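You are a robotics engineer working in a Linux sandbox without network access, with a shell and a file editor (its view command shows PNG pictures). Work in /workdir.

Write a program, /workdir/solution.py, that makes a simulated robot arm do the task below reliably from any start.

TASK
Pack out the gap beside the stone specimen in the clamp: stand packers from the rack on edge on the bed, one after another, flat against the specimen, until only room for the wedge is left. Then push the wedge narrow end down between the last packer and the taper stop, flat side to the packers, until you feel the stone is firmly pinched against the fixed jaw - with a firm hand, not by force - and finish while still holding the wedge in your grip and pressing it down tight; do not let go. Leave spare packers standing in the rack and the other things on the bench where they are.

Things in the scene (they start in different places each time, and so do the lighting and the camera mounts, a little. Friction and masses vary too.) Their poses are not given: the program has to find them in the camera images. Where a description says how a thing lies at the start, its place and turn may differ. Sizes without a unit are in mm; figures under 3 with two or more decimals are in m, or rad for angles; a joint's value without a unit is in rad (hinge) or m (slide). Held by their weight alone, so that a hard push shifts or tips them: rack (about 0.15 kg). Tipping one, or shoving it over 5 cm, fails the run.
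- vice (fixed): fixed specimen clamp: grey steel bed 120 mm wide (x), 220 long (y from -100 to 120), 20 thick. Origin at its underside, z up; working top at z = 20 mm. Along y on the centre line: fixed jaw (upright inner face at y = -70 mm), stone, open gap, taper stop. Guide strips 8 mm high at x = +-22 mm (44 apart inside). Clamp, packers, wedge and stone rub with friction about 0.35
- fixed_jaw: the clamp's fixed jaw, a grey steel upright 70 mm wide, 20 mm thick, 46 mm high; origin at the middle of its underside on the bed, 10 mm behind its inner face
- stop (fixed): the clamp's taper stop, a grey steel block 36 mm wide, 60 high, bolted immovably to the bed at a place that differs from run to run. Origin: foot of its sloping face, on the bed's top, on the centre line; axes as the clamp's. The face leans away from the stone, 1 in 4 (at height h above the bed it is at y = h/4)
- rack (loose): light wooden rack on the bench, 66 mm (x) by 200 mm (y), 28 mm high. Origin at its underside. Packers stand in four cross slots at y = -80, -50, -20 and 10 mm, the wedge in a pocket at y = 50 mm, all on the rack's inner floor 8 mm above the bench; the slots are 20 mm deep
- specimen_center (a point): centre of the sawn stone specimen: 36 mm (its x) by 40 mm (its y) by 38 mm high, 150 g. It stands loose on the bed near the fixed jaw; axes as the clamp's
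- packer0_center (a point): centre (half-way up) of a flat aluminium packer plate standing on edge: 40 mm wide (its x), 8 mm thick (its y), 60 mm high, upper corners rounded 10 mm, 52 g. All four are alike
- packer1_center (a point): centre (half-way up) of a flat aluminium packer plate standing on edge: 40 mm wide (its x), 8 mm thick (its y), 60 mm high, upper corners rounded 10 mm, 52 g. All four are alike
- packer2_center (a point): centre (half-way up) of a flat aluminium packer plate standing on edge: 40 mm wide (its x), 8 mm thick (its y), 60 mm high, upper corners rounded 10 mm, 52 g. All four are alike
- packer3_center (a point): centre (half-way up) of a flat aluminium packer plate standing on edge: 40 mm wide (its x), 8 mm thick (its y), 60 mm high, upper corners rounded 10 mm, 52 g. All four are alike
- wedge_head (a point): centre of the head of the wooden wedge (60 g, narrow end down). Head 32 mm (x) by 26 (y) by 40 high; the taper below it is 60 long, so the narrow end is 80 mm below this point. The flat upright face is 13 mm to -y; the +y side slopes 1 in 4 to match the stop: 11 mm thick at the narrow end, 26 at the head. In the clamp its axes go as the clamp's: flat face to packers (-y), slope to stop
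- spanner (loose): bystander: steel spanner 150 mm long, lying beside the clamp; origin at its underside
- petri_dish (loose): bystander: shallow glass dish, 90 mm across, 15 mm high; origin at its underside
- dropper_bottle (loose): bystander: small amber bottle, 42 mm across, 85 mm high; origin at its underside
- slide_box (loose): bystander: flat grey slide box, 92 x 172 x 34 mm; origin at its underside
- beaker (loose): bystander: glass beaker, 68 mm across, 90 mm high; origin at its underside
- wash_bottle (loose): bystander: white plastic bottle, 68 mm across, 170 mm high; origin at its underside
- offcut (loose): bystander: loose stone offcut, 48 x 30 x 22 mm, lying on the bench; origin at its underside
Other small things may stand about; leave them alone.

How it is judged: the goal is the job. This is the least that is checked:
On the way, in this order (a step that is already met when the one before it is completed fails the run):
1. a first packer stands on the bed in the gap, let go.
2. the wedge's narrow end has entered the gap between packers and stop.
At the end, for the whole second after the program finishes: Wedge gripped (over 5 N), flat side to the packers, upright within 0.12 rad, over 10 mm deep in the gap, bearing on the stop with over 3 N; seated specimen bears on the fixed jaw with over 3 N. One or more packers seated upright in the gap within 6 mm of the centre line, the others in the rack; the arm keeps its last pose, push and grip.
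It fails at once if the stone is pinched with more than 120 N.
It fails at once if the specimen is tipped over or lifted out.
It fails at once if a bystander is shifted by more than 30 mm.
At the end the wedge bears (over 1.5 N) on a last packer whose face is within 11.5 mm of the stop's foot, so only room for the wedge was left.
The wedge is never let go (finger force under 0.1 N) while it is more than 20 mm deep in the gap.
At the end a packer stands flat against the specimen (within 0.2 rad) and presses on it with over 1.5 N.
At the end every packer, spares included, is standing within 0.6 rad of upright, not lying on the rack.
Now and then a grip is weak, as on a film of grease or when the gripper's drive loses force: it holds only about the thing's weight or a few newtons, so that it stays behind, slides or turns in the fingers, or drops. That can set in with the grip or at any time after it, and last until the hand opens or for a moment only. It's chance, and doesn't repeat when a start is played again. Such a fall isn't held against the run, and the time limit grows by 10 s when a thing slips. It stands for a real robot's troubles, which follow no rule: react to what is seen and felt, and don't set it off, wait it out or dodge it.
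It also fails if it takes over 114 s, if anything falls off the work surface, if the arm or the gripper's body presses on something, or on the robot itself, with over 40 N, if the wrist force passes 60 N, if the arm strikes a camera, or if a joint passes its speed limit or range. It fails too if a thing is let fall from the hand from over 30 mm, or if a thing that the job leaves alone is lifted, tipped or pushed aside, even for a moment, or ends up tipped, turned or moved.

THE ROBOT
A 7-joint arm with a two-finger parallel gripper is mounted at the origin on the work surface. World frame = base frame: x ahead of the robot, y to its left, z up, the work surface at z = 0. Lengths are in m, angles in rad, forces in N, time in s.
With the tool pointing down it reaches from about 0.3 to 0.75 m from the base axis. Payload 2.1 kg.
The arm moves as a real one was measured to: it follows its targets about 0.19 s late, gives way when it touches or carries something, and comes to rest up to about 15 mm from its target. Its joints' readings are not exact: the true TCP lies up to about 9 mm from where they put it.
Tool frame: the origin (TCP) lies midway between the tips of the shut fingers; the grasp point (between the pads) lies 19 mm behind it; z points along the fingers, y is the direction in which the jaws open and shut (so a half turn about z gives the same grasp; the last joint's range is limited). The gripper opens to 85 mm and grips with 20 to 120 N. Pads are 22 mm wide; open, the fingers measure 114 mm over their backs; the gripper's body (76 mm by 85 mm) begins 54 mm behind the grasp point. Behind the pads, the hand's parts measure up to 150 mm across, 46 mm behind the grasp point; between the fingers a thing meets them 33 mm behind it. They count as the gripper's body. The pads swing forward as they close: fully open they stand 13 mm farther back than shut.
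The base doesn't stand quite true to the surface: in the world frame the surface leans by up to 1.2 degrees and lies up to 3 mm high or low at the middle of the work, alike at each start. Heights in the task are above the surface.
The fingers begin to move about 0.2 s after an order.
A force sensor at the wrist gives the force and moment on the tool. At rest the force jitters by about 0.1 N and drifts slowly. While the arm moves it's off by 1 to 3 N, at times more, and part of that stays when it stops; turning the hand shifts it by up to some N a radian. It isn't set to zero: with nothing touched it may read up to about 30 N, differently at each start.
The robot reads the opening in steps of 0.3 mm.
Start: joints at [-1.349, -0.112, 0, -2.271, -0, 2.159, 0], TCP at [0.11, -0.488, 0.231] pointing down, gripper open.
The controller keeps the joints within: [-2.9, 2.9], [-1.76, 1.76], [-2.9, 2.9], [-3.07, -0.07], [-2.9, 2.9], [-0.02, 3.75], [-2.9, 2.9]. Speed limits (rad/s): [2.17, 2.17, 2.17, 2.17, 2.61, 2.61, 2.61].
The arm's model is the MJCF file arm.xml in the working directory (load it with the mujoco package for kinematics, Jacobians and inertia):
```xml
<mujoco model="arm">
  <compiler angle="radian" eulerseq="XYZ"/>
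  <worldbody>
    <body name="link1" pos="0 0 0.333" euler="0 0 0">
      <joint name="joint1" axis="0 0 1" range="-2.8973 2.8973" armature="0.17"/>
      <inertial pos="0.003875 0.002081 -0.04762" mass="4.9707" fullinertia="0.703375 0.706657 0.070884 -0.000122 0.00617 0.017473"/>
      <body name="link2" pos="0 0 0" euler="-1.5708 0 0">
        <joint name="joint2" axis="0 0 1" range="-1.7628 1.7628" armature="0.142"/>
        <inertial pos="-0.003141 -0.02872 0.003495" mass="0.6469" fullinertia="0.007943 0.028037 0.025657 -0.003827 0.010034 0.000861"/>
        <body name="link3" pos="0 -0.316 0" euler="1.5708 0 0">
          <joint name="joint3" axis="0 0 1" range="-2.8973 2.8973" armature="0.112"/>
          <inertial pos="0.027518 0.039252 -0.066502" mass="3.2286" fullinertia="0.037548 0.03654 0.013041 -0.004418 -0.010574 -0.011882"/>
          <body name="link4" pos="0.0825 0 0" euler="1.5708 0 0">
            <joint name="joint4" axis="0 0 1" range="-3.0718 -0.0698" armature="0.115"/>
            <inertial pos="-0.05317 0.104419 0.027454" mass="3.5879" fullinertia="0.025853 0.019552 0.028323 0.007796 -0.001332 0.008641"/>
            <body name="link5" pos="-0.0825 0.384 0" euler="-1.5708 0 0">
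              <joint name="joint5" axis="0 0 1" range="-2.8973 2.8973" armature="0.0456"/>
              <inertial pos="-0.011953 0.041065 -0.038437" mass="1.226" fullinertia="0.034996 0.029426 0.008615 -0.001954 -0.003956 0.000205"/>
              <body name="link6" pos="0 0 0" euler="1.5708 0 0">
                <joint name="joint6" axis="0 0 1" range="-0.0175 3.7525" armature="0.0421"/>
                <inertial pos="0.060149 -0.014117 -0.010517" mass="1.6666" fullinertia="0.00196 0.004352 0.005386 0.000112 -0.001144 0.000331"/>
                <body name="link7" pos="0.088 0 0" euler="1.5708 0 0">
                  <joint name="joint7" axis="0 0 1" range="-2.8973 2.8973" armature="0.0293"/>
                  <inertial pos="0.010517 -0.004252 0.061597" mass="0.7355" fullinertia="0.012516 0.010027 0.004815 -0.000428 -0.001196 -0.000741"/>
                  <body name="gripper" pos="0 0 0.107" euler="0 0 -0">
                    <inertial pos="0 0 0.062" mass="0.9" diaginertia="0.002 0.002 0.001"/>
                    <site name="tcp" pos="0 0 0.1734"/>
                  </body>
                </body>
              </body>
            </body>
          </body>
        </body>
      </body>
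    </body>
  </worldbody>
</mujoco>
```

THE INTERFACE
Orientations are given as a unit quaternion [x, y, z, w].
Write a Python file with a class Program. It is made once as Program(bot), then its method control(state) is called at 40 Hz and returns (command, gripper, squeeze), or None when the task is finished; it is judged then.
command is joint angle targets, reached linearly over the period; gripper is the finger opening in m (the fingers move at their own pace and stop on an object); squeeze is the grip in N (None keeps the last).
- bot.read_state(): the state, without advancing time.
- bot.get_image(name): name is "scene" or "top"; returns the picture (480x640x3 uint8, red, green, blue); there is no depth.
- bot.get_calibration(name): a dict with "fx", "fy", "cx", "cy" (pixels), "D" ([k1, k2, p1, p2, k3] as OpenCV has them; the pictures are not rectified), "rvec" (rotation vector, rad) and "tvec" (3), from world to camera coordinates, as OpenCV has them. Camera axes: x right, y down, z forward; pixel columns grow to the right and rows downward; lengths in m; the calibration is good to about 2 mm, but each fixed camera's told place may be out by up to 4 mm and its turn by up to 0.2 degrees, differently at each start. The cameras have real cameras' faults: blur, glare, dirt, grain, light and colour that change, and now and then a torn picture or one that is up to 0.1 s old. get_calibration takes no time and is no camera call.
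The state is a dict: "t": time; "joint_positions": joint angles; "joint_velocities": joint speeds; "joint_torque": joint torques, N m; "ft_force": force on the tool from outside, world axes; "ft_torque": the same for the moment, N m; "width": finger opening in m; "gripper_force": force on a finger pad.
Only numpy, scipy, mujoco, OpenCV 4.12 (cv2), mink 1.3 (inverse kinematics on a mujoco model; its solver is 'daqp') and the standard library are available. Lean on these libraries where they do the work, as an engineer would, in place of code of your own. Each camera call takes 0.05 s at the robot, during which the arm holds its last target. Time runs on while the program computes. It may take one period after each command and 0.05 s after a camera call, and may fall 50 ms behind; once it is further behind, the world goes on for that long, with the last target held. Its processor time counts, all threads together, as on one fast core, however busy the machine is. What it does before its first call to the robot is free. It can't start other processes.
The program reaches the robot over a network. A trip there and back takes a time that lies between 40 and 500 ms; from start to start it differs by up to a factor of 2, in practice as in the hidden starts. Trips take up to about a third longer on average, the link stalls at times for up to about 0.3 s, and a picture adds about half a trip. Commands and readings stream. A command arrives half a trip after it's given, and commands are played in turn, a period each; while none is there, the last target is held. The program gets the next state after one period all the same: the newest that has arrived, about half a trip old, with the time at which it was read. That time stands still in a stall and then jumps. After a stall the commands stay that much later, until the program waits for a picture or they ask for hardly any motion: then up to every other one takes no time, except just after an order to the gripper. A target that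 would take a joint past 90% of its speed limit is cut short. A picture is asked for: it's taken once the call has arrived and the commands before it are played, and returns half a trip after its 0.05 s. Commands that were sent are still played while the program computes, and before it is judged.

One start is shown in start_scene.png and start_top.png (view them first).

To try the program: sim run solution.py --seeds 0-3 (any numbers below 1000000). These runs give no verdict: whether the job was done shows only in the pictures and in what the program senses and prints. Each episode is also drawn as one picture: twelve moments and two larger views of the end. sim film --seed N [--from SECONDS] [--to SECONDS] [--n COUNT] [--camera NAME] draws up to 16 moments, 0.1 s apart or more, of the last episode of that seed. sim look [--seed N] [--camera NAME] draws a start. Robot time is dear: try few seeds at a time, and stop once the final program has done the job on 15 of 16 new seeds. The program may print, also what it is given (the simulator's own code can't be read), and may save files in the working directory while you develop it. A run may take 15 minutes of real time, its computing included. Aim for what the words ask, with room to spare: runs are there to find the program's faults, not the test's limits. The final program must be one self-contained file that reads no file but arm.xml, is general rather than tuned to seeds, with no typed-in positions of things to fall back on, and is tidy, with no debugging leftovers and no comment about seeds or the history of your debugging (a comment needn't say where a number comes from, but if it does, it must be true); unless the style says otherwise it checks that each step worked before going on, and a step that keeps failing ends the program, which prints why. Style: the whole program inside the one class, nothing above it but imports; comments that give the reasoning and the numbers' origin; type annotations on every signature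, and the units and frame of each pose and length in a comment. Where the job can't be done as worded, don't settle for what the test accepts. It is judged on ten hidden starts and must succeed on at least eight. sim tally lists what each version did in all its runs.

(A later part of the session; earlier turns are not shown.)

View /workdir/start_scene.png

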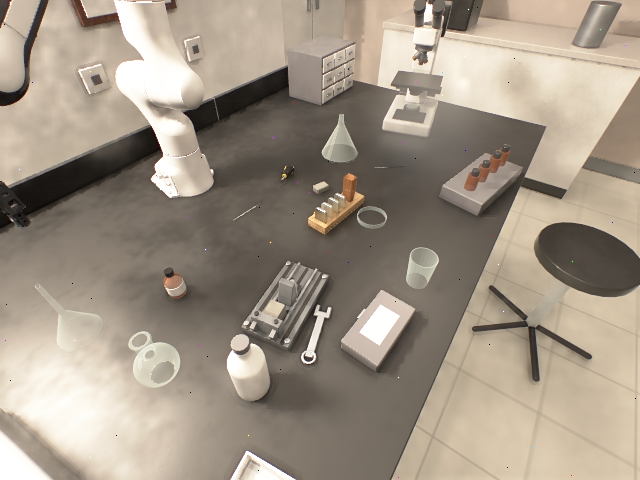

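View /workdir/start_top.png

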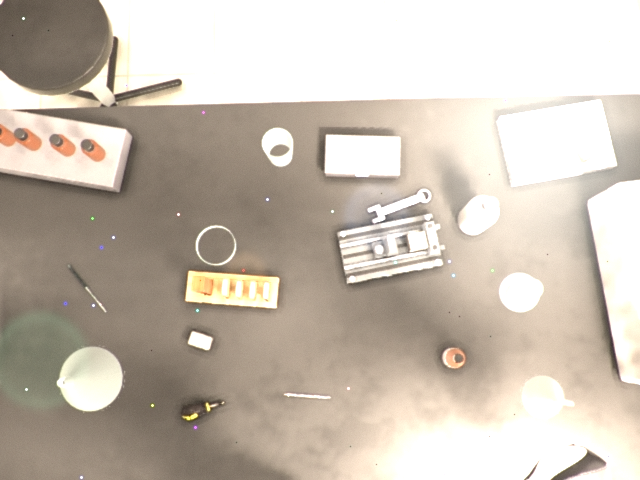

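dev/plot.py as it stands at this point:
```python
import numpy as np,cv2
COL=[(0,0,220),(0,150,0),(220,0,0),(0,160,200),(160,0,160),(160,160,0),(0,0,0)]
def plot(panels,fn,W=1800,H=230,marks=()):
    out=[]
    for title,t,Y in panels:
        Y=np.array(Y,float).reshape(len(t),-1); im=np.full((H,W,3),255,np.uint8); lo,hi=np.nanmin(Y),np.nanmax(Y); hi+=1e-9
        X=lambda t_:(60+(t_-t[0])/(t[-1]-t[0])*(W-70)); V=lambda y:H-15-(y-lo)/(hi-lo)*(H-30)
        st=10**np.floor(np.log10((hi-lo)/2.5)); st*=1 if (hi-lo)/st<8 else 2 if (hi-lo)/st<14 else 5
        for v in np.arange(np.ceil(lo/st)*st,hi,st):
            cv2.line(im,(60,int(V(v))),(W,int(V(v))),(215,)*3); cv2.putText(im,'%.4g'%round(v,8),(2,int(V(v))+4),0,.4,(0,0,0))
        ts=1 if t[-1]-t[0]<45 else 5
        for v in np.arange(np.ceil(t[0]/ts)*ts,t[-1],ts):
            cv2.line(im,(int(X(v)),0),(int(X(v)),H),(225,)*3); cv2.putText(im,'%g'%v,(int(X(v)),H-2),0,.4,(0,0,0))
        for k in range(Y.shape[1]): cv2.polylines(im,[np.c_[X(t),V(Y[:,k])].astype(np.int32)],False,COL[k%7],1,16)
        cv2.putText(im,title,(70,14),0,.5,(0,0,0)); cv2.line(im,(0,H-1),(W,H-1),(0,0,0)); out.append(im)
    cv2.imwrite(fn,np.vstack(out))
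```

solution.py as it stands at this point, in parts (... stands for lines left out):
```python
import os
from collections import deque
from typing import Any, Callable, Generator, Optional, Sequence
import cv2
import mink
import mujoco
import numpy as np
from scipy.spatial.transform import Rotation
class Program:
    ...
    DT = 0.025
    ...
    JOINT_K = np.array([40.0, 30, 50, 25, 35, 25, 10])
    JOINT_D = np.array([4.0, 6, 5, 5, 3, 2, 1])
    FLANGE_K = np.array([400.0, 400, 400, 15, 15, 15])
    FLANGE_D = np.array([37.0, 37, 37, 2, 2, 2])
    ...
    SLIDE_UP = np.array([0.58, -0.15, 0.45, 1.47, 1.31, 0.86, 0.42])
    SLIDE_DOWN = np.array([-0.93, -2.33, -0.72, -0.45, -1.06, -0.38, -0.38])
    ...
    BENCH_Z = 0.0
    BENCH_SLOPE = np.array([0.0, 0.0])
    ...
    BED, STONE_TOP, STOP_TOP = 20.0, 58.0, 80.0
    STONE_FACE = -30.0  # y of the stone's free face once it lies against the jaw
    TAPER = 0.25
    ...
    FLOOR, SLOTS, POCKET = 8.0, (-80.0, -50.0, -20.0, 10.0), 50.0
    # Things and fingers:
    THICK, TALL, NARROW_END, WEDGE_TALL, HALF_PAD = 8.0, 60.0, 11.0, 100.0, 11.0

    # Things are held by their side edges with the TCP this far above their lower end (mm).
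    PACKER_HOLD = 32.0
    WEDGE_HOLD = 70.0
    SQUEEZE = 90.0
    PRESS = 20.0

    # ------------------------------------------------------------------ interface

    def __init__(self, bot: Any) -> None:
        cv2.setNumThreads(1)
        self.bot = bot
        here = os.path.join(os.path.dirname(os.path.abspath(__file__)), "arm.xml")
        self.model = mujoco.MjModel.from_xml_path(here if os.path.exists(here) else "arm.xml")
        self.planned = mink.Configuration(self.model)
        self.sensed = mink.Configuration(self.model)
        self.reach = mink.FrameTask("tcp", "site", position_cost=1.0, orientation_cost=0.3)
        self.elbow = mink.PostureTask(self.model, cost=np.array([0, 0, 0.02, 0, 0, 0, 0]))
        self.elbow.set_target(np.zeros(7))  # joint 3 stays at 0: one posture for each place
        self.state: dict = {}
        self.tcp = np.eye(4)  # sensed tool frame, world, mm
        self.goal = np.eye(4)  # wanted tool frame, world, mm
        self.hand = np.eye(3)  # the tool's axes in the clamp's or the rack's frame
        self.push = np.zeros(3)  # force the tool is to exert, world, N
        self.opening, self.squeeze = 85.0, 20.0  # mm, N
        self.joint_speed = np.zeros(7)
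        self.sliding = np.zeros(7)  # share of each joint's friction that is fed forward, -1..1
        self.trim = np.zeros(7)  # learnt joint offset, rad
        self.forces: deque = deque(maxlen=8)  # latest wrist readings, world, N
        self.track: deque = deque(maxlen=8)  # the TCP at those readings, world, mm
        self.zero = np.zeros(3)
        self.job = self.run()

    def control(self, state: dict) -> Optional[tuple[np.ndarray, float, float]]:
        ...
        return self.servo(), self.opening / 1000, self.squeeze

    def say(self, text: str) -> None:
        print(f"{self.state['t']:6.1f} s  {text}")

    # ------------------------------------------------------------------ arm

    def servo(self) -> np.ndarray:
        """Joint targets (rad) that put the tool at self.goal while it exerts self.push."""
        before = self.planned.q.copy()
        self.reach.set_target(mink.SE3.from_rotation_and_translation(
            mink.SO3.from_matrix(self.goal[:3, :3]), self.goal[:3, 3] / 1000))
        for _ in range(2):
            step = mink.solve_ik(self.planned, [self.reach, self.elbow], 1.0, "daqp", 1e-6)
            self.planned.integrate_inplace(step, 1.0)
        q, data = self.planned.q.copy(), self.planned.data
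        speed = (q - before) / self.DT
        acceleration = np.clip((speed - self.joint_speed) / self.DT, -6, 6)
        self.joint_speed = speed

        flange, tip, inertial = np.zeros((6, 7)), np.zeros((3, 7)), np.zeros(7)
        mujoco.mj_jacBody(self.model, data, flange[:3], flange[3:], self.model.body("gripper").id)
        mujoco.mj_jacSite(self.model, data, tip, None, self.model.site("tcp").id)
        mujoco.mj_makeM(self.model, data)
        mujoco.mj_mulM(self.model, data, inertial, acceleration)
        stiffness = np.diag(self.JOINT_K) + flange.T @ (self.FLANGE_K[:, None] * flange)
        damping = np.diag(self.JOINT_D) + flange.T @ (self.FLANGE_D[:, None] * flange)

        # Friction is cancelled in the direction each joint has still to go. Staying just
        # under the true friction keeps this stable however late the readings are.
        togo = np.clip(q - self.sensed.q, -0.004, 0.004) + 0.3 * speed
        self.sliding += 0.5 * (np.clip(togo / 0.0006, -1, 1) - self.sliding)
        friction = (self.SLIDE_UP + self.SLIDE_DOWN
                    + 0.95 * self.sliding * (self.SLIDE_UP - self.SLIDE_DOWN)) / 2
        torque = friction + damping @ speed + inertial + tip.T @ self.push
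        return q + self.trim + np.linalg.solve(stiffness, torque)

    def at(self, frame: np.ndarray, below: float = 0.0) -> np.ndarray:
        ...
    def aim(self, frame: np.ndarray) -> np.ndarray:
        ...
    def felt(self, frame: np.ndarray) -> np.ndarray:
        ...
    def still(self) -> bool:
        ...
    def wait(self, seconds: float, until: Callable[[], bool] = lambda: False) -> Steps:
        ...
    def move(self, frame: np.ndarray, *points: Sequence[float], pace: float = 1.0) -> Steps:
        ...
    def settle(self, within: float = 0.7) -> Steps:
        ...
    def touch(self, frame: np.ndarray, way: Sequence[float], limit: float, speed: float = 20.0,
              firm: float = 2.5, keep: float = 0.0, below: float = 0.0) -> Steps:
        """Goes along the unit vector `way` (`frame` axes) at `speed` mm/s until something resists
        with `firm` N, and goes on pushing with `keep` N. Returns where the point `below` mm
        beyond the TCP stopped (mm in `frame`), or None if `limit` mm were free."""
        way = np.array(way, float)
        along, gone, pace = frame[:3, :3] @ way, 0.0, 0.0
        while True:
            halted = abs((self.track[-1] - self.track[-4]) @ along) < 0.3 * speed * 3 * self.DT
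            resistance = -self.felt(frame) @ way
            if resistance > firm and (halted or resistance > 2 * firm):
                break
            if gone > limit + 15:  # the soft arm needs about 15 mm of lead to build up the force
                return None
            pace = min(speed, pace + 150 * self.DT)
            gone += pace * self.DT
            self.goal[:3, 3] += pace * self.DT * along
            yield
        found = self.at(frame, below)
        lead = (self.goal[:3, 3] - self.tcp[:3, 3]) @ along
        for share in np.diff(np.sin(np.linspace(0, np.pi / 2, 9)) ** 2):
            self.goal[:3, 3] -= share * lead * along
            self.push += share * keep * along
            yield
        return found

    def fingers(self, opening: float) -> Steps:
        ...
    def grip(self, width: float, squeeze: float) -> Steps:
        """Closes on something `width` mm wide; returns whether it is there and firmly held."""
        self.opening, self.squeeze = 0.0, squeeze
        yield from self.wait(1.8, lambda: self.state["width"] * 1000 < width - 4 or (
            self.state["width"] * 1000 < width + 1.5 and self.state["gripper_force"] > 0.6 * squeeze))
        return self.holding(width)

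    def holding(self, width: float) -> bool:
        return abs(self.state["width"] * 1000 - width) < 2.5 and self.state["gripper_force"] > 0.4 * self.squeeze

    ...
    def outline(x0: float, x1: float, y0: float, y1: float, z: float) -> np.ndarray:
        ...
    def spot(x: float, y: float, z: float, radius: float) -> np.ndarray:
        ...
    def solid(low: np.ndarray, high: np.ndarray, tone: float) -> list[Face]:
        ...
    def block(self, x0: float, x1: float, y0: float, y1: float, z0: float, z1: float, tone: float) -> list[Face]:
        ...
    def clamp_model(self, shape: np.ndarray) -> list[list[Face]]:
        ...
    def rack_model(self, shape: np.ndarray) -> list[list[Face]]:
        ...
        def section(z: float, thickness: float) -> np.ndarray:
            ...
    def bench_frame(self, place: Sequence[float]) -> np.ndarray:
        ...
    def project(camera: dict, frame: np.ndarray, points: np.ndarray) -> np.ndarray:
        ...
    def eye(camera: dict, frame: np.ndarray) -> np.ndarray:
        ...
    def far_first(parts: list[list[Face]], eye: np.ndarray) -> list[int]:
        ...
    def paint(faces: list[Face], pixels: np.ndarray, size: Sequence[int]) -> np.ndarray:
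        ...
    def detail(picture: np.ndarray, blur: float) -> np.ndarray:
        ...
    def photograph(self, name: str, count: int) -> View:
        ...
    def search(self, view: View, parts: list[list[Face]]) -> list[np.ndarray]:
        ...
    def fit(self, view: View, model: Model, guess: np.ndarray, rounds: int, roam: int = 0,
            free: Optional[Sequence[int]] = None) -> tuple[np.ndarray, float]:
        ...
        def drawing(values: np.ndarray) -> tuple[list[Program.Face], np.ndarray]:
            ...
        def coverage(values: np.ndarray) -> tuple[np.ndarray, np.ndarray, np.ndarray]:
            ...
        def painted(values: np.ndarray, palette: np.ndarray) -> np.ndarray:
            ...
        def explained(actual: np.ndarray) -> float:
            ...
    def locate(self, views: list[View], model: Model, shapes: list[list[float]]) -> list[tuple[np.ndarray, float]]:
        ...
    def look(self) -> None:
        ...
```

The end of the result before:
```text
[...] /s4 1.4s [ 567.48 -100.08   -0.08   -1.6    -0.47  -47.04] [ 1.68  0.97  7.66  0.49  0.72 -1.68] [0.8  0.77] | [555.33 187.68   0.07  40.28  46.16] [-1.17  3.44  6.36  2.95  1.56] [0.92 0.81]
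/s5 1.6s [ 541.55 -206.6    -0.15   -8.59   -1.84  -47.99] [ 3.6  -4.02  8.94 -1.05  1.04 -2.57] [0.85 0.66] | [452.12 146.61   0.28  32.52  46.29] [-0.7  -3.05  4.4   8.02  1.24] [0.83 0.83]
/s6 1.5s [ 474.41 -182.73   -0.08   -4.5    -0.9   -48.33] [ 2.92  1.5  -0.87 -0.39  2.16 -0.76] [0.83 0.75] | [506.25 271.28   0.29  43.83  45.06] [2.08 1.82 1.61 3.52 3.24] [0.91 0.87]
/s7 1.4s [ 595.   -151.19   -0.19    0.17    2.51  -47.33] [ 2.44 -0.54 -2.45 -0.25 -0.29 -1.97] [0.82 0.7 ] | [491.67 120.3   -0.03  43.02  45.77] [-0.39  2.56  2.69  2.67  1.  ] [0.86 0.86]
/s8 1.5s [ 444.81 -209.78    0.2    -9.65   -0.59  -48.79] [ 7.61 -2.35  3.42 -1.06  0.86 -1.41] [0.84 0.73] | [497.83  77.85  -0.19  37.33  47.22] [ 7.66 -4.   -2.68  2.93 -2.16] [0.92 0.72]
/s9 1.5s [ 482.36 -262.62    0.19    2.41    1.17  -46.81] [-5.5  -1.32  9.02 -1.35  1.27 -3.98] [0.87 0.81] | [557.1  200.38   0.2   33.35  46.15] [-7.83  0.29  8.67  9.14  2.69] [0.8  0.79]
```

```bash
cd /workdir; cat >> solution.py <<'E'
    def run(self) -> Steps:
        self.look()
        self.choose_hand()
        yield from self.feel_clamp()
        self.placed, self.needed = 0, 1
        while self.placed < self.needed:
            yield from self.pick(self.SLOTS[self.placed] - self.THICK / 2 + 11.5, self.PACKER_HOLD, self.TALL, 40.0)
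            yield from self.place_packer()
        yield from self.pick(58.5, self.WEDGE_HOLD, self.WEDGE_TALL, 32.0)
        yield from self.drive_wedge()

    def choose_hand(self) -> None:
        """Jaws along x of clamp and rack; of the two ways round, one that joint 7 can reach at both."""
        joint7 = np.array([np.pi / 2 + np.arctan2(frame[1, 3], frame[0, 3]) - np.arctan2(frame[1, 0], frame[0, 0])
                           for frame in (self.clamp, self.rack)])
        sign = 1 if np.cos(joint7).min() > np.cos(2.7) else -1
        self.hand = np.array([[0, -sign, 0], [-sign, 0, 0], [0, 0, -1.0]])

    @staticmethod
    def shift(frame: np.ndarray, by: Sequence[float]) -> None:
        """Moves `frame` by `by` (mm, its own axes)."""
        frame[:3, 3] += frame[:3, :3] @ by

    def feel_clamp(self) -> Steps:
        clamp, seen = self.clamp, self.clamp[:3, 3].copy()
        self.opening = 10.0
        yield from self.move(clamp, [0, -42, 230], [0, -42, self.STONE_TOP + 20])
        yield from self.settle(2.0)
        top = yield from self.touch(clamp, [0, 0, -1], 35, 25)
        if top is None:
            raise RuntimeError("no stone where it was seen")
        self.shift(clamp, [0, 0, top[2] - self.STONE_TOP])
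        level = self.STONE_TOP + 7
        yield from self.move(clamp, [0, -42, level], [0, self.stop - 12, level])
        yield from self.settle(2.0)
        side = yield from self.touch(clamp, [0, 1, 0], 30)
        if side is None:
            raise RuntimeError("no stop where it was seen")
        self.shift(clamp, [0, side[1] + self.HALF_PAD - self.stop - self.TAPER * (side[2] - self.BED), 0])
        self.opening = 70.0
        yield from self.move(clamp, [0, self.stop - 6, level])
        yield from self.fingers(70.0)
        yield from self.move(clamp, [0, self.stop + 20, level - 8])
        yield from self.settle(2.0)
        if not (yield from self.grip(36.0, 30.0)):
            raise RuntimeError("the fingers did not find the stop's sides")
        yield from self.wait(1.0, self.still)
        middle = self.at(clamp, -12)
        self.shift(clamp, [middle[0], 0, 0])
        self.opening = 60.0
        yield from self.move(clamp, [0, self.stop + 20, level - 8])
        yield from self.fingers(60.0)
        self.rack[:3, 3] += clamp[:3, 3] - seen
        self.say(f"clamp felt {(clamp[:3, 3] - seen).round(1)} mm from where it was seen")

    def over(self, frame: np.ndarray, height: float) -> np.ndarray:
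        """The point at `height` (mm in `frame`) straight above the TCP's goal."""
        return np.r_[self.aim(frame)[:2], height]

    def pick(self, y: float, hold: float, tall: float, width: float) -> Steps:
        rack = self.rack
        clear = self.FLOOR + tall + 25
        height = max(clear, 115.0)
        yield from self.move(rack, self.over(rack, height), [0, y, height], [0, y, self.FLOOR + hold])
        yield from self.settle()
        if not (yield from self.grip(width, self.SQUEEZE)):
            raise RuntimeError("nothing to grip")
        yield from self.wait(0.2)
        self.grasp = self.at(rack) - [0, y, self.FLOOR + hold]
        self.say(f"gripped {self.state['width']*1000:.1f} {self.state['gripper_force']:.0f} at {self.grasp.round(1)} force {self.felt(rack).round(1)}")
        yield from self.move(rack, self.over(rack, self.FLOOR + hold + 28), pace=0.7)

    def place_packer(self) -> Steps:
        clamp, hold = self.clamp, self.PACKER_HOLD
        face = self.STONE_FACE + self.placed * self.THICK
        back = 11.5  # TCP beyond the packer's face
        first = self.placed == 0
        y = (self.stop + 4 - self.THICK if first else face + 7) + back
        level = self.BED + 46 + hold
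        yield from self.move(clamp, self.over(clamp, 112 + hold), [0, y, 112 + hold], [0, y, self.STOP_TOP + 10 + hold])
        yield from self.settle(1.5)
        if not self.holding(40.0):
            raise RuntimeError("packer lost")
        if first:
            yield from self.move(clamp, [0, y, level])
            yield from self.settle(1.5)
            slope = yield from self.touch(clamp, [0, 1, 0], 18, below=hold)
            if slope is None:
                raise RuntimeError("packer missed the stop")
            back = slope[1] + self.THICK - self.stop - self.TAPER * (slope[2] - self.BED)
            self.say(f"slope at {slope.round(1)} back {back:.1f}")
            self.shift(self.rack, [0, 11.5 + self.grasp[1] - back, 0])
            y = self.stop + 1.0 - self.THICK + back
            yield from self.move(clamp, [0, y, level], [0, y, self.BED + 14 + hold])
        else:
            yield from self.move(clamp, [0, face + 3 + back, self.BED + 14 + hold], pace=0.8)
        yield from self.settle()
        flat = yield from self.touch(clamp, [0, -1, 0], self.stop - face + 5, 15, keep=1.5, below=hold - 10)
        if flat is None:
            raise RuntimeError("packer missed the stone")
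        bed = yield from self.touch(clamp, [0, 0, -1], 25, 20, firm=4, keep=2, below=hold)
        if bed is None:
            raise RuntimeError("packer missed the bed")
        yield from self.wait(0.3)
        end = self.at(clamp, hold - 19)
        self.say(f"flat {flat.round(1)} bed {bed.round(1)} end {end.round(1)} back {end[1]-face:.1f} force {self.felt(clamp).round(1)}")
        if first:
            self.gap = slope[1] - self.TAPER * (slope[2] - bed[2]) - flat[1] + self.THICK
            self.needed = int(np.clip((self.gap - 2) // self.THICK, 1, 4))
            self.shift(self.rack, [0, 0, self.BED - bed[2] + self.grasp[2]])
            self.say(f"gap {self.gap:.1f} seen {self.stop + 30:.1f} needs {self.needed}")
            self.shift(clamp, [0, self.stop - self.gap - self.STONE_FACE, 0])
            self.stop = self.STONE_FACE + self.gap
        self.push[:] = 0
        yield from self.fingers(60.0)
        self.placed += 1

    def drive_wedge(self) -> Steps:
        clamp, hold = self.clamp, self.WEDGE_HOLD
        face = self.STONE_FACE + self.placed * self.THICK
        room = self.stop - face
        seat = (self.NARROW_END - room) / self.TAPER
        y = face + (room + 4) / 2 + 14
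        yield from self.move(clamp, self.over(clamp, 112 + hold), [0, y, 112 + hold], [0, y, self.STOP_TOP + 10 + hold])
        yield from self.settle()
        if not self.holding(32.0):
            raise RuntimeError("wedge lost")
        end = yield from self.touch(clamp, [0, 0, -1], 70, 25, firm=5, keep=5, below=hold)
        self.say(f"wedge at {end.round(1)} seat {seat + self.BED:.1f}")
        for step in range(120):
            self.push = -clamp[:3, 2] * min(self.PRESS, 5 + step * 0.4)
            self.goal[:3, 3] += 0.05 * (self.tcp[:3, 3] - self.goal[:3, 3])
            yield
        self.say(f"wedge at {self.at(clamp, hold).round(1)} force {self.felt(clamp).round(1)}")
E
cat > dev/wrap.py <<'E'

_Base=Program
class Program(_Base):
    def __init__(s,bot):
        import pickle
        s.log=[]; s.msgs=[]; s.pics=[]; s.real=bot
        class B:
            def get_image(_,n): im=bot.get_image(n); s.pics.append((s.state['t'],n,im)); return im
            def get_calibration(_,n): return bot.get_calibration(n)
            def read_state(_): return bot.read_state()
        _Base.__init__(s,B())
    def say(s,t): s.msgs.append((s.state['t'],t)); _Base.say(s,t)
    def control(s,st):
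        import pickle,traceback
        try: r=_Base.control(s,st)
        except Exception: traceback.print_exc(); print(traceback.format_exc()); r=None
        s.log.append(dict(st=st,goal=s.goal.copy(),tcp=s.tcp.copy(),push=s.push.copy(),zero=s.zero.copy(),open=s.opening,q=s.planned.q.copy(),trim=s.trim.copy(),cmd=None if r is None else r[0]))
        if r is None or st['t']>113:
            name='%05d'%(abs(s.log[0]['st']['ft_force'][0])*1000); print('log',name)
            pickle.dump(dict(log=s.log,msgs=s.msgs,pics=s.pics,cal={n:s.real.get_calibration(n) for n in('top','scene')},clamp=getattr(s,'clamp',None),rack=getattr(s,'rack',None),seen=getattr(s,'seen',None)),open('/workdir/dev/logs/%s.pkl'%name,'wb')); return None
        return r
E
mkdir -p dev/logs; cat > dev/go.sh <<'E'
cd /workdir; cat solution.py dev/wrap.py > logged.py; sim run logged.py --seeds $1
E
cat > dev/show.py <<'E'
import sys; sys.path.insert(0,'/workdir/dev')
from plot import *; import pickle
from scipy.spatial.transform import Rotation as R
D=pickle.load(open('/workdir/dev/logs/%s.pkl'%sys.argv[1],'rb')); a,b=(float(sys.argv[2]),float(sys.argv[3])) if len(sys.argv)>2 else (0,999)
L=[l for l in D['log'] if a<=l['st']['t']<=b]; C=D[sys.argv[4] if len(sys.argv)>4 else 'clamp']; Ci=np.linalg.inv(C)
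t=np.array([l['st']['t'] for l in L]); G=np.array([Ci@l['goal'] for l in L]); P=np.array([Ci@l['tcp'] for l in L])
F=np.array([l['st']['ft_force']-l['zero'] for l in L])@C[:3,:3]; T=np.array([l['st']['ft_torque'] for l in L])@C[:3,:3]
rot=R.from_matrix(P[:,:3,:3]@G[:,:3,:3].transpose(0,2,1)).as_rotvec()
plot([('x',t,np.clip(np.c_[G[:,0,3],P[:,0,3]],-12,12)),('y',t,np.clip(np.c_[G[:,1,3],P[:,1,3]],-90,80)),('z',t,np.clip(np.c_[G[:,2,3],P[:,2,3]],0,190)),('err',t,np.clip(P[:,:3,3]-G[:,:3,3],-6,6)),('rot',t,np.clip(rot,-.04,.04)),('F',t,F),('T',t,T-T[0]),('w,gf',t,[(l['open'],l['st']['width']*1000,l['st']['gripper_force']) for l in L])],'/tmp/a.png')
E
bash dev/go.sh 0
```

```text
seed 0: ran (37.64 s, 1.35 s of it while the program computed)
  peaks (forces smoothed over 0.04 s; joint_speed as a share of its limit): {'wrist_N': 11.59, 'joint_speed': 0.72}
  printed:
       0.0 s  clamp at [ 4.6381e+02 -1.4480e+02 -3.4000e-01], rack at [ 5.9038e+02  1.1320e+02 -2.8000e-01], gap 31.3 mm
      11.8 s  clamp felt [ 3.8 -6.2  1.4] mm from where it was seen
      16.1 s  gripped 37.5 91 at [0.6 0.3 0.7] force [-0.2 -0.1  2.1]
      21.4 s  slope at [ 0.2 14.3 66.3] back 9.4
      27.4 s  flat [  0.8 -21.3  44.4] bed [  1.  -20.8  21.1] end [  1.  -20.8  40.1] back 9.2 force [-2.9  1.5 10.2]
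      27.4 s  gap 32.2 seen 31.3 needs 3
      32.7 s  gripped 37.2 90 at [0.7 0.5 1. ] force [-0.1 -0.4  1.6]
      36.1 s  giving up: packer lost
    log 02713
seed 0 drawn, picture: /workdir/pics/film_15_0.png
1 run
```

```bash
cd /workdir; python dev/show.py 02713
```

View /tmp/a.png

View /workdir/pics/film_15_0.png

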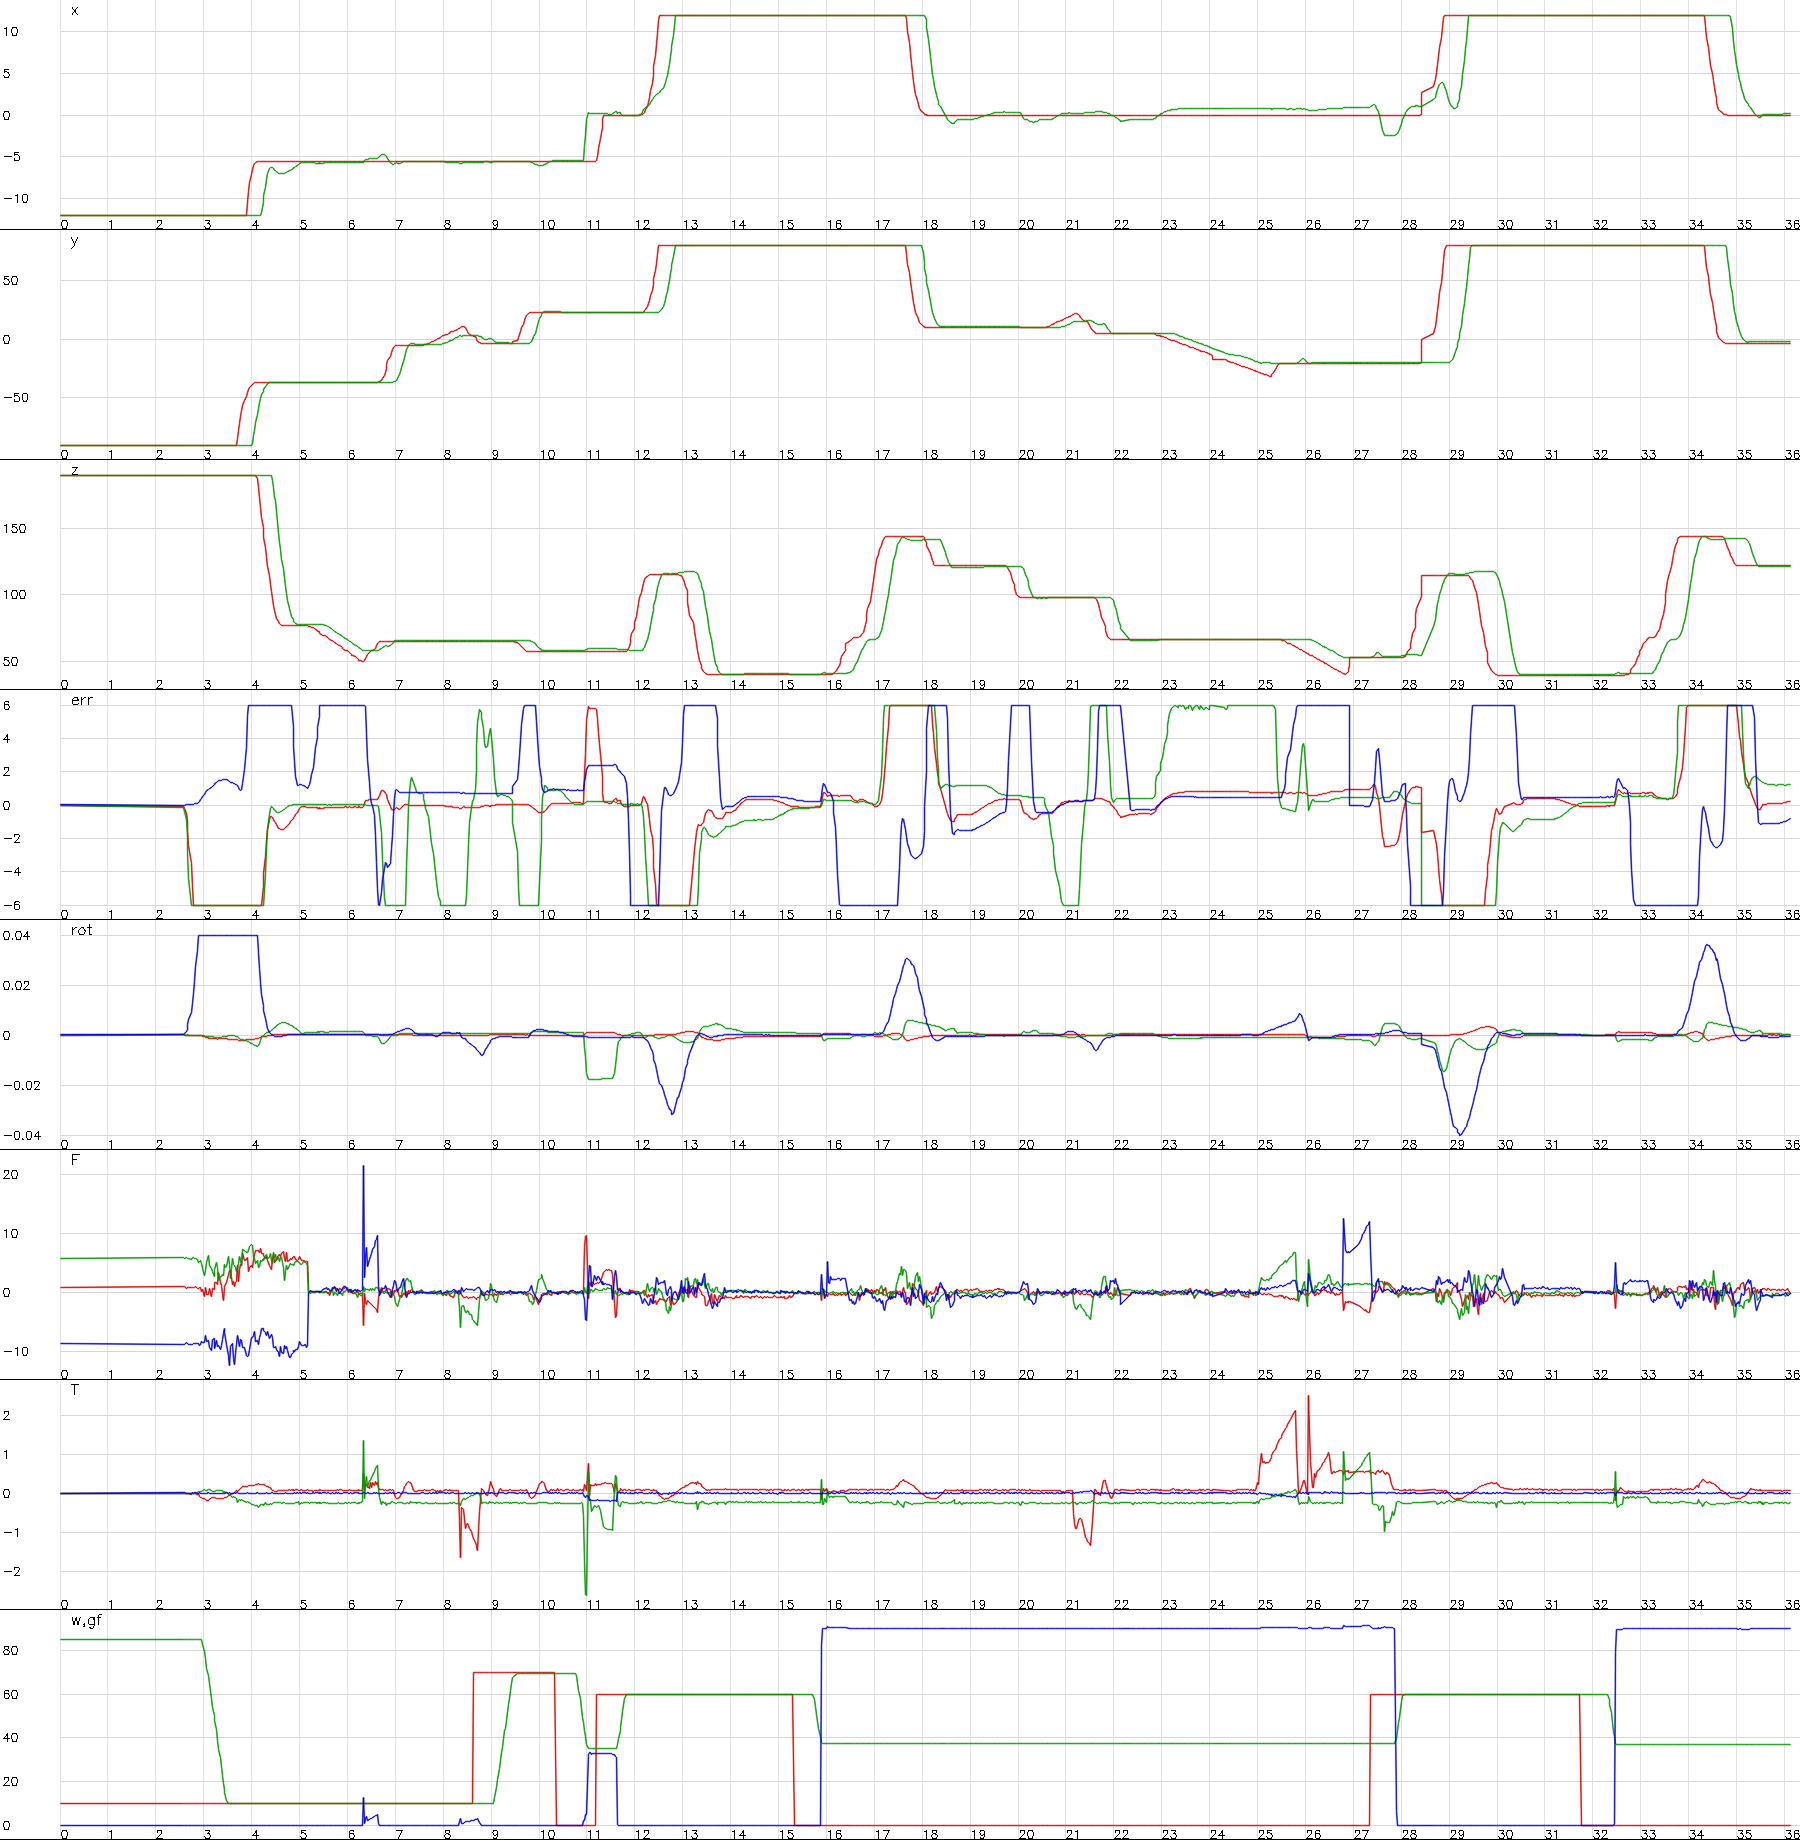

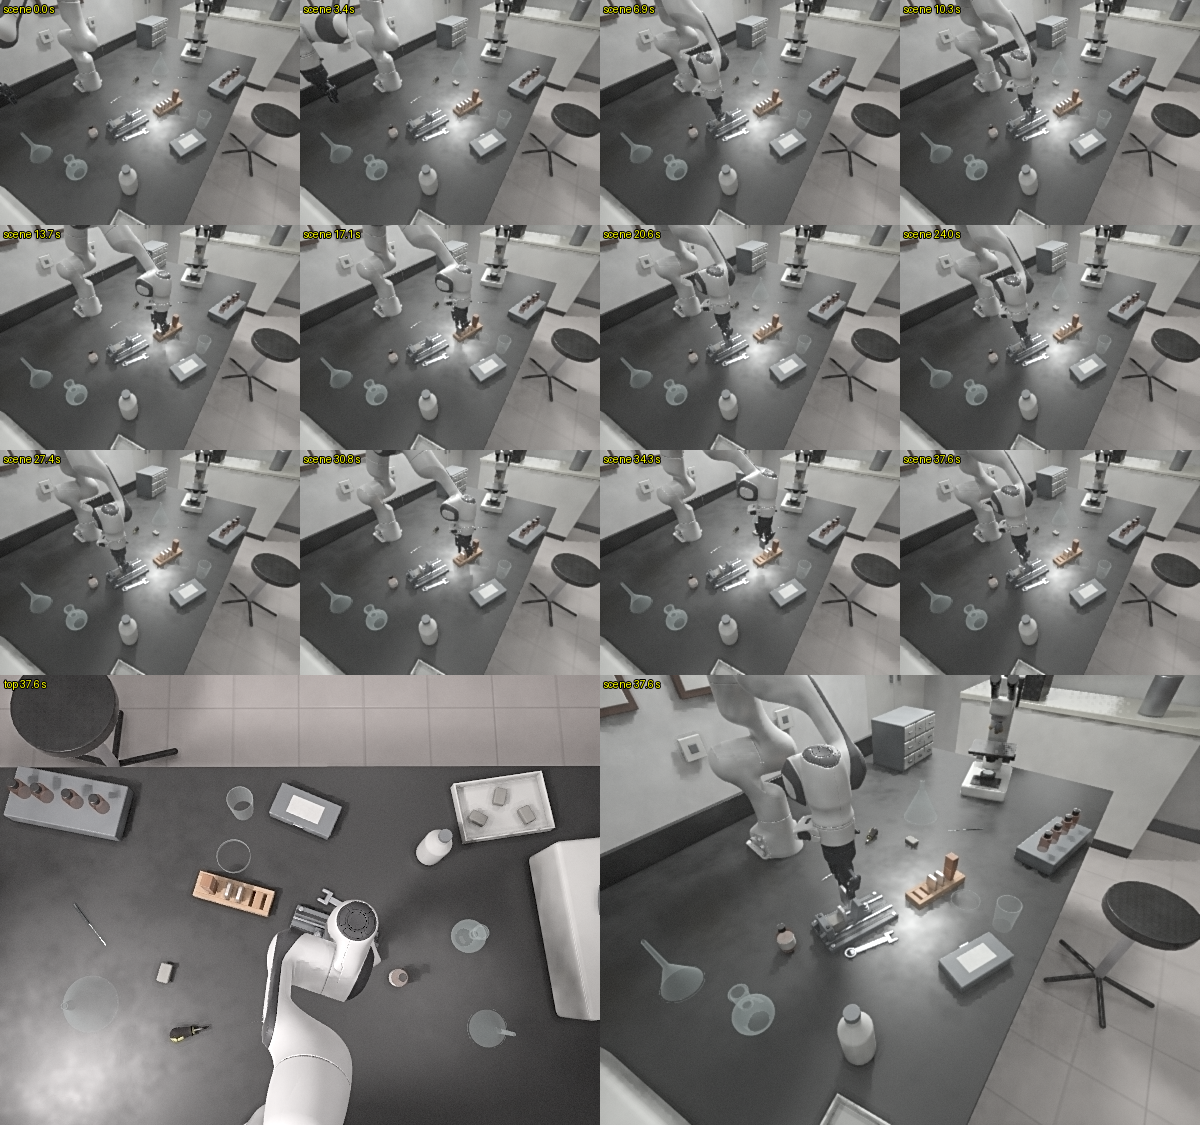

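```bash
cd /workdir; python - <<'E'
s=open('solution.py').read()
s=s.replace('''    def servo(self) -> np.ndarray:
        """Joint targets (rad) that put the tool at self.goal while it exerts self.push."""
        before = self.planned.q.copy()
        self.reach''','''    def plan(self) -> None:
        """Brings the planned joint angles to self.goal."""
        self.reach''').replace('''            self.planned.integrate_inplace(step, 1.0)
''','''            self.planned.integrate_inplace(step, 1.0)

    def relax(self, by: np.ndarray) -> None:
        """Gives up spring tension by moving the goal `by` mm (world) without asking for motion."""
        self.goal[:3, 3] += by
        self.plan()
        self.joint_speed[:] = 0

    def servo(self) -> np.ndarray:
        """Joint targets (rad) that put the tool at self.goal while it exerts self.push."""
        before = self.planned.q.copy()
        self.plan()
''')
a=s.index("        lead = (self.goal"); b=s.index("        return found")
s=s[:a]+'''        self.relax((self.tcp[:3, 3] - self.goal[:3, 3]) @ along * along)
        self.push += keep * along
        yield
'''+s[b:]
s=s.replace('''self.state["width"] * 1000 < width - 4 or''','''self.state["width"] * 1000 < width - 6 or''')
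s=s.replace('''abs(self.state["width"] * 1000 - width) < 2.5''','''abs(self.state["width"] * 1000 + 0.03 * self.state["gripper_force"] - width) < 2.0''')
s=s.replace("SQUEEZE = 90.0","SQUEEZE = 60.0").replace("[0, 0, -1], 35, 25)","[0, 0, -1], 35, 18)").replace("[0, 0, -1], 25, 20, firm=4","[0, 0, -1], 25, 14, firm=4")
s=s.replace('''        middle = self.at(clamp, -12)
''','''        self.relax(clamp[:3, 0] * self.at(clamp, -12)[0])
        yield from self.wait(0.6)
        middle = self.at(clamp, -12)
''')
s=s.replace('''self.goal[:3, 3] += 0.05 * (self.tcp[:3, 3] - self.goal[:3, 3])''','''self.relax(0.05 * (self.tcp[:3, 3] - self.goal[:3, 3]))''')
s=s.replace("        cv2.setNumThreads(1)\n","        cv2.setNumThreads(1)\n        np.set_printoptions(suppress=True)\n")
open('solution.py','w').write(s)
E
bash dev/go.sh 0-3
```

```text
seed 0: ran (67.99 s, 1.42 s of it while the program computed)
  peaks (forces smoothed over 0.04 s; joint_speed as a share of its limit): {'wrist_N': 17.3, 'joint_speed': 0.72}
  printed:
       0.0 s  clamp at [ 463.81 -144.8    -0.34], rack at [590.38 113.2   -0.28], gap 31.3 mm
      12.4 s  clamp felt [ 3.9 -6.2  1.5] mm from where it was seen
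      16.7 s  gripped 38.1 61 at [0.4 0.2 0.6] force [-0.6 -0.   2.3]
      21.9 s  slope at [ 0.3 14.4 65.8] back 9.6
      27.7 s  flat [  0.4 -21.1  43.7] bed [  0.6 -20.7  21. ] end [  0.5 -20.7  40. ] back 9.3 force [-1.6  2.9  6.1]
      27.7 s  gap 32.3 seen 31.3 needs 3
      32.2 s  gripped 38.1 60 at [0.9 0.  1.1] force [-0.2 -0.   2. ]
      39.3 s  flat [  0.3 -10.4  44.3] bed [  0.7 -10.   21. ] end [  0.7 -10.   40. ] back 12.0 force [-1.8  3.3  6.3]
      44.5 s  gripped 38.1 60 at [0.4 0.3 0.9] force [-0.1  0.1 -0.8]
      52.2 s  flat [-0.1 -1.9 44.1] bed [ 0.6 -1.6 20.3] end [ 0.6 -1.6 39.4] back 12.4 force [-1.7  2.5  6.2]
      56.9 s  gripped 31.1 59 at [ 0.4 -0.1  0.4] force [ 0.2  0.2 -0.4]
      63.5 s  wedge at [ 3.3  8.  35.9] seat 30.9
      66.5 s  wedge at [ 2.8  7.1 34.3] force [ 1.  -0.1 18.3]
    log 02713
seed 1: ran (54.91 s, 1.48 s of it while the program computed)
  peaks (forces smoothed over 0.04 s; joint_speed as a share of its limit): {'wrist_N': 18.98, 'joint_speed': 0.58}
  printed:
       0.0 s  clamp at [455.86 -94.55   0.31], rack at [639.28 159.59   0.17], gap 21.0 mm
      11.9 s  clamp felt [ 7.6 -8.9  1.5] mm from where it was seen
      16.4 s  gripped 38.1 61 at [0.5 0.  0.6] force [-0.2 -0.   1.1]
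      21.9 s  slope at [ 0.9  4.6 66.7] back 10.0
      26.2 s  flat [  0.6 -20.8  44.6] bed [  0.4 -20.5  21.6] end [  0.4 -20.5  40.6] back 9.5 force [-1.6  3.7  6.1]
      26.2 s  gap 22.2 seen 21.0 needs 2
      31.6 s  gripped 38.1 61 at [ 0.8 -0.   0.8] force [-0.1 -0.1 -0.5]
      38.6 s  flat [  0.5 -10.4  44.5] bed [ 0.3 -9.9 20.1] end [ 0.3 -9.9 39.1] back 12.1 force [-1.5  3.6  6.7]
      43.6 s  gripped 31.1 61 at [0.1 0.1 0.2] force [0.1 0.1 0.3]
      50.4 s  wedge at [ 6.3 -0.3 44. ] seat 39.3
      53.4 s  wedge at [ 3.7  0.9 36.6] force [ 1.1  0.7 19.5]
    log 00744
seed 2: ran (74.08 s, 1.41 s of it while the program computed)
  peaks (forces smoothed over 0.04 s; joint_speed as a share of its limit): {'wrist_N': 7.36, 'joint_speed': 0.67}
  printed:
       0.0 s  clamp at [ 504.53 -175.68   -0.28], rack at [427.23 255.62   0.1 ], gap 28.0 mm
      12.7 s  clamp felt [ 0.5 -6.7  1. ] mm from where it was seen
      17.7 s  gripped 38.4 60 at [0.6 0.3 1. ] force [-0.  -0.2 -0.5]
      23.9 s  slope at [ 0.3  8.9 66.6] back 7.3
      30.6 s  flat [ -0.1 -23.1  44. ] bed [ -0.4 -22.6  17.6] end [ -0.4 -22.6  36.6] back 7.4 force [-1.9  3.2  5.5]
      30.6 s  gap 27.7 seen 28.0 needs 3
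      36.6 s  gripped 38.1 60 at [0.2 0.  0.6] force [ 0.1  0.  -0.2]
      46.5 s  flat [  0.1 -11.   44.3] bed [  0.4 -10.4  21. ] end [  0.4 -10.5  40. ] back 11.5 force [-1.5  2.   5. ]
      52.4 s  gripped 38.1 60 at [0.1 0.3 0.4] force [-0.  -0.1 -0.7]
      61.9 s  flat [ 0. -3. 44.] bed [ 0.4 -2.5 20.6] end [ 0.5 -2.5 39.6] back 11.5 force [-1.4  1.9  5.8]
      67.7 s  gripped 31.1 61 at [0.1 0.1 0.1] force [ 0.2 -0.3  0.3]
      72.6 s  giving up: wedge lost
    log 00203
seed 3: ran (44.53 s, 1.17 s of it while the program computed)
  peaks (forces smoothed over 0.04 s; joint_speed as a share of its limit): {'wrist_N': 18.49, 'joint_speed': 0.53}
  printed:
       0.0 s  clamp at [ 465.13 -179.08    0.05], rack at [621.26 185.34   0.17], gap 17.3 mm
      12.0 s  clamp felt [ 4.2 -3.5  1.2] mm from where it was seen
      16.7 s  gripped 38.1 61 at [0.4 0.2 0.6] force [-0.6  0.1  1.1]
      21.9 s  slope at [ 0.8 -0.8 65.8] back 8.5
      26.5 s  flat [  0.7 -21.5  44.8] bed [ -0.  -21.1  21. ] end [ -0.  -21.1  40. ] back 8.9 force [-2.4  3.1  6.3]
      26.5 s  gap 17.5 seen 17.3 needs 1
      32.1 s  gripped 31.1 62 at [0.  0.1 0.3] force [-0.2 -0.1  0.5]
      40.0 s  wedge at [ 6.5 -8.3 29. ] seat 25.8
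      43.0 s  wedge at [ 5.2 -8.7 26.7] force [ 0.5 -0.4 18.5]
    log 02442
seed 0 drawn, picture: /workdir/pics/film_19_0.png
seed 1 drawn, picture: /workdir/pics/film_19_1.png
seed 2 drawn, picture: /workdir/pics/film_19_2.png
seed 3 drawn, picture: /workdir/pics/film_19_3.png
4 run
```

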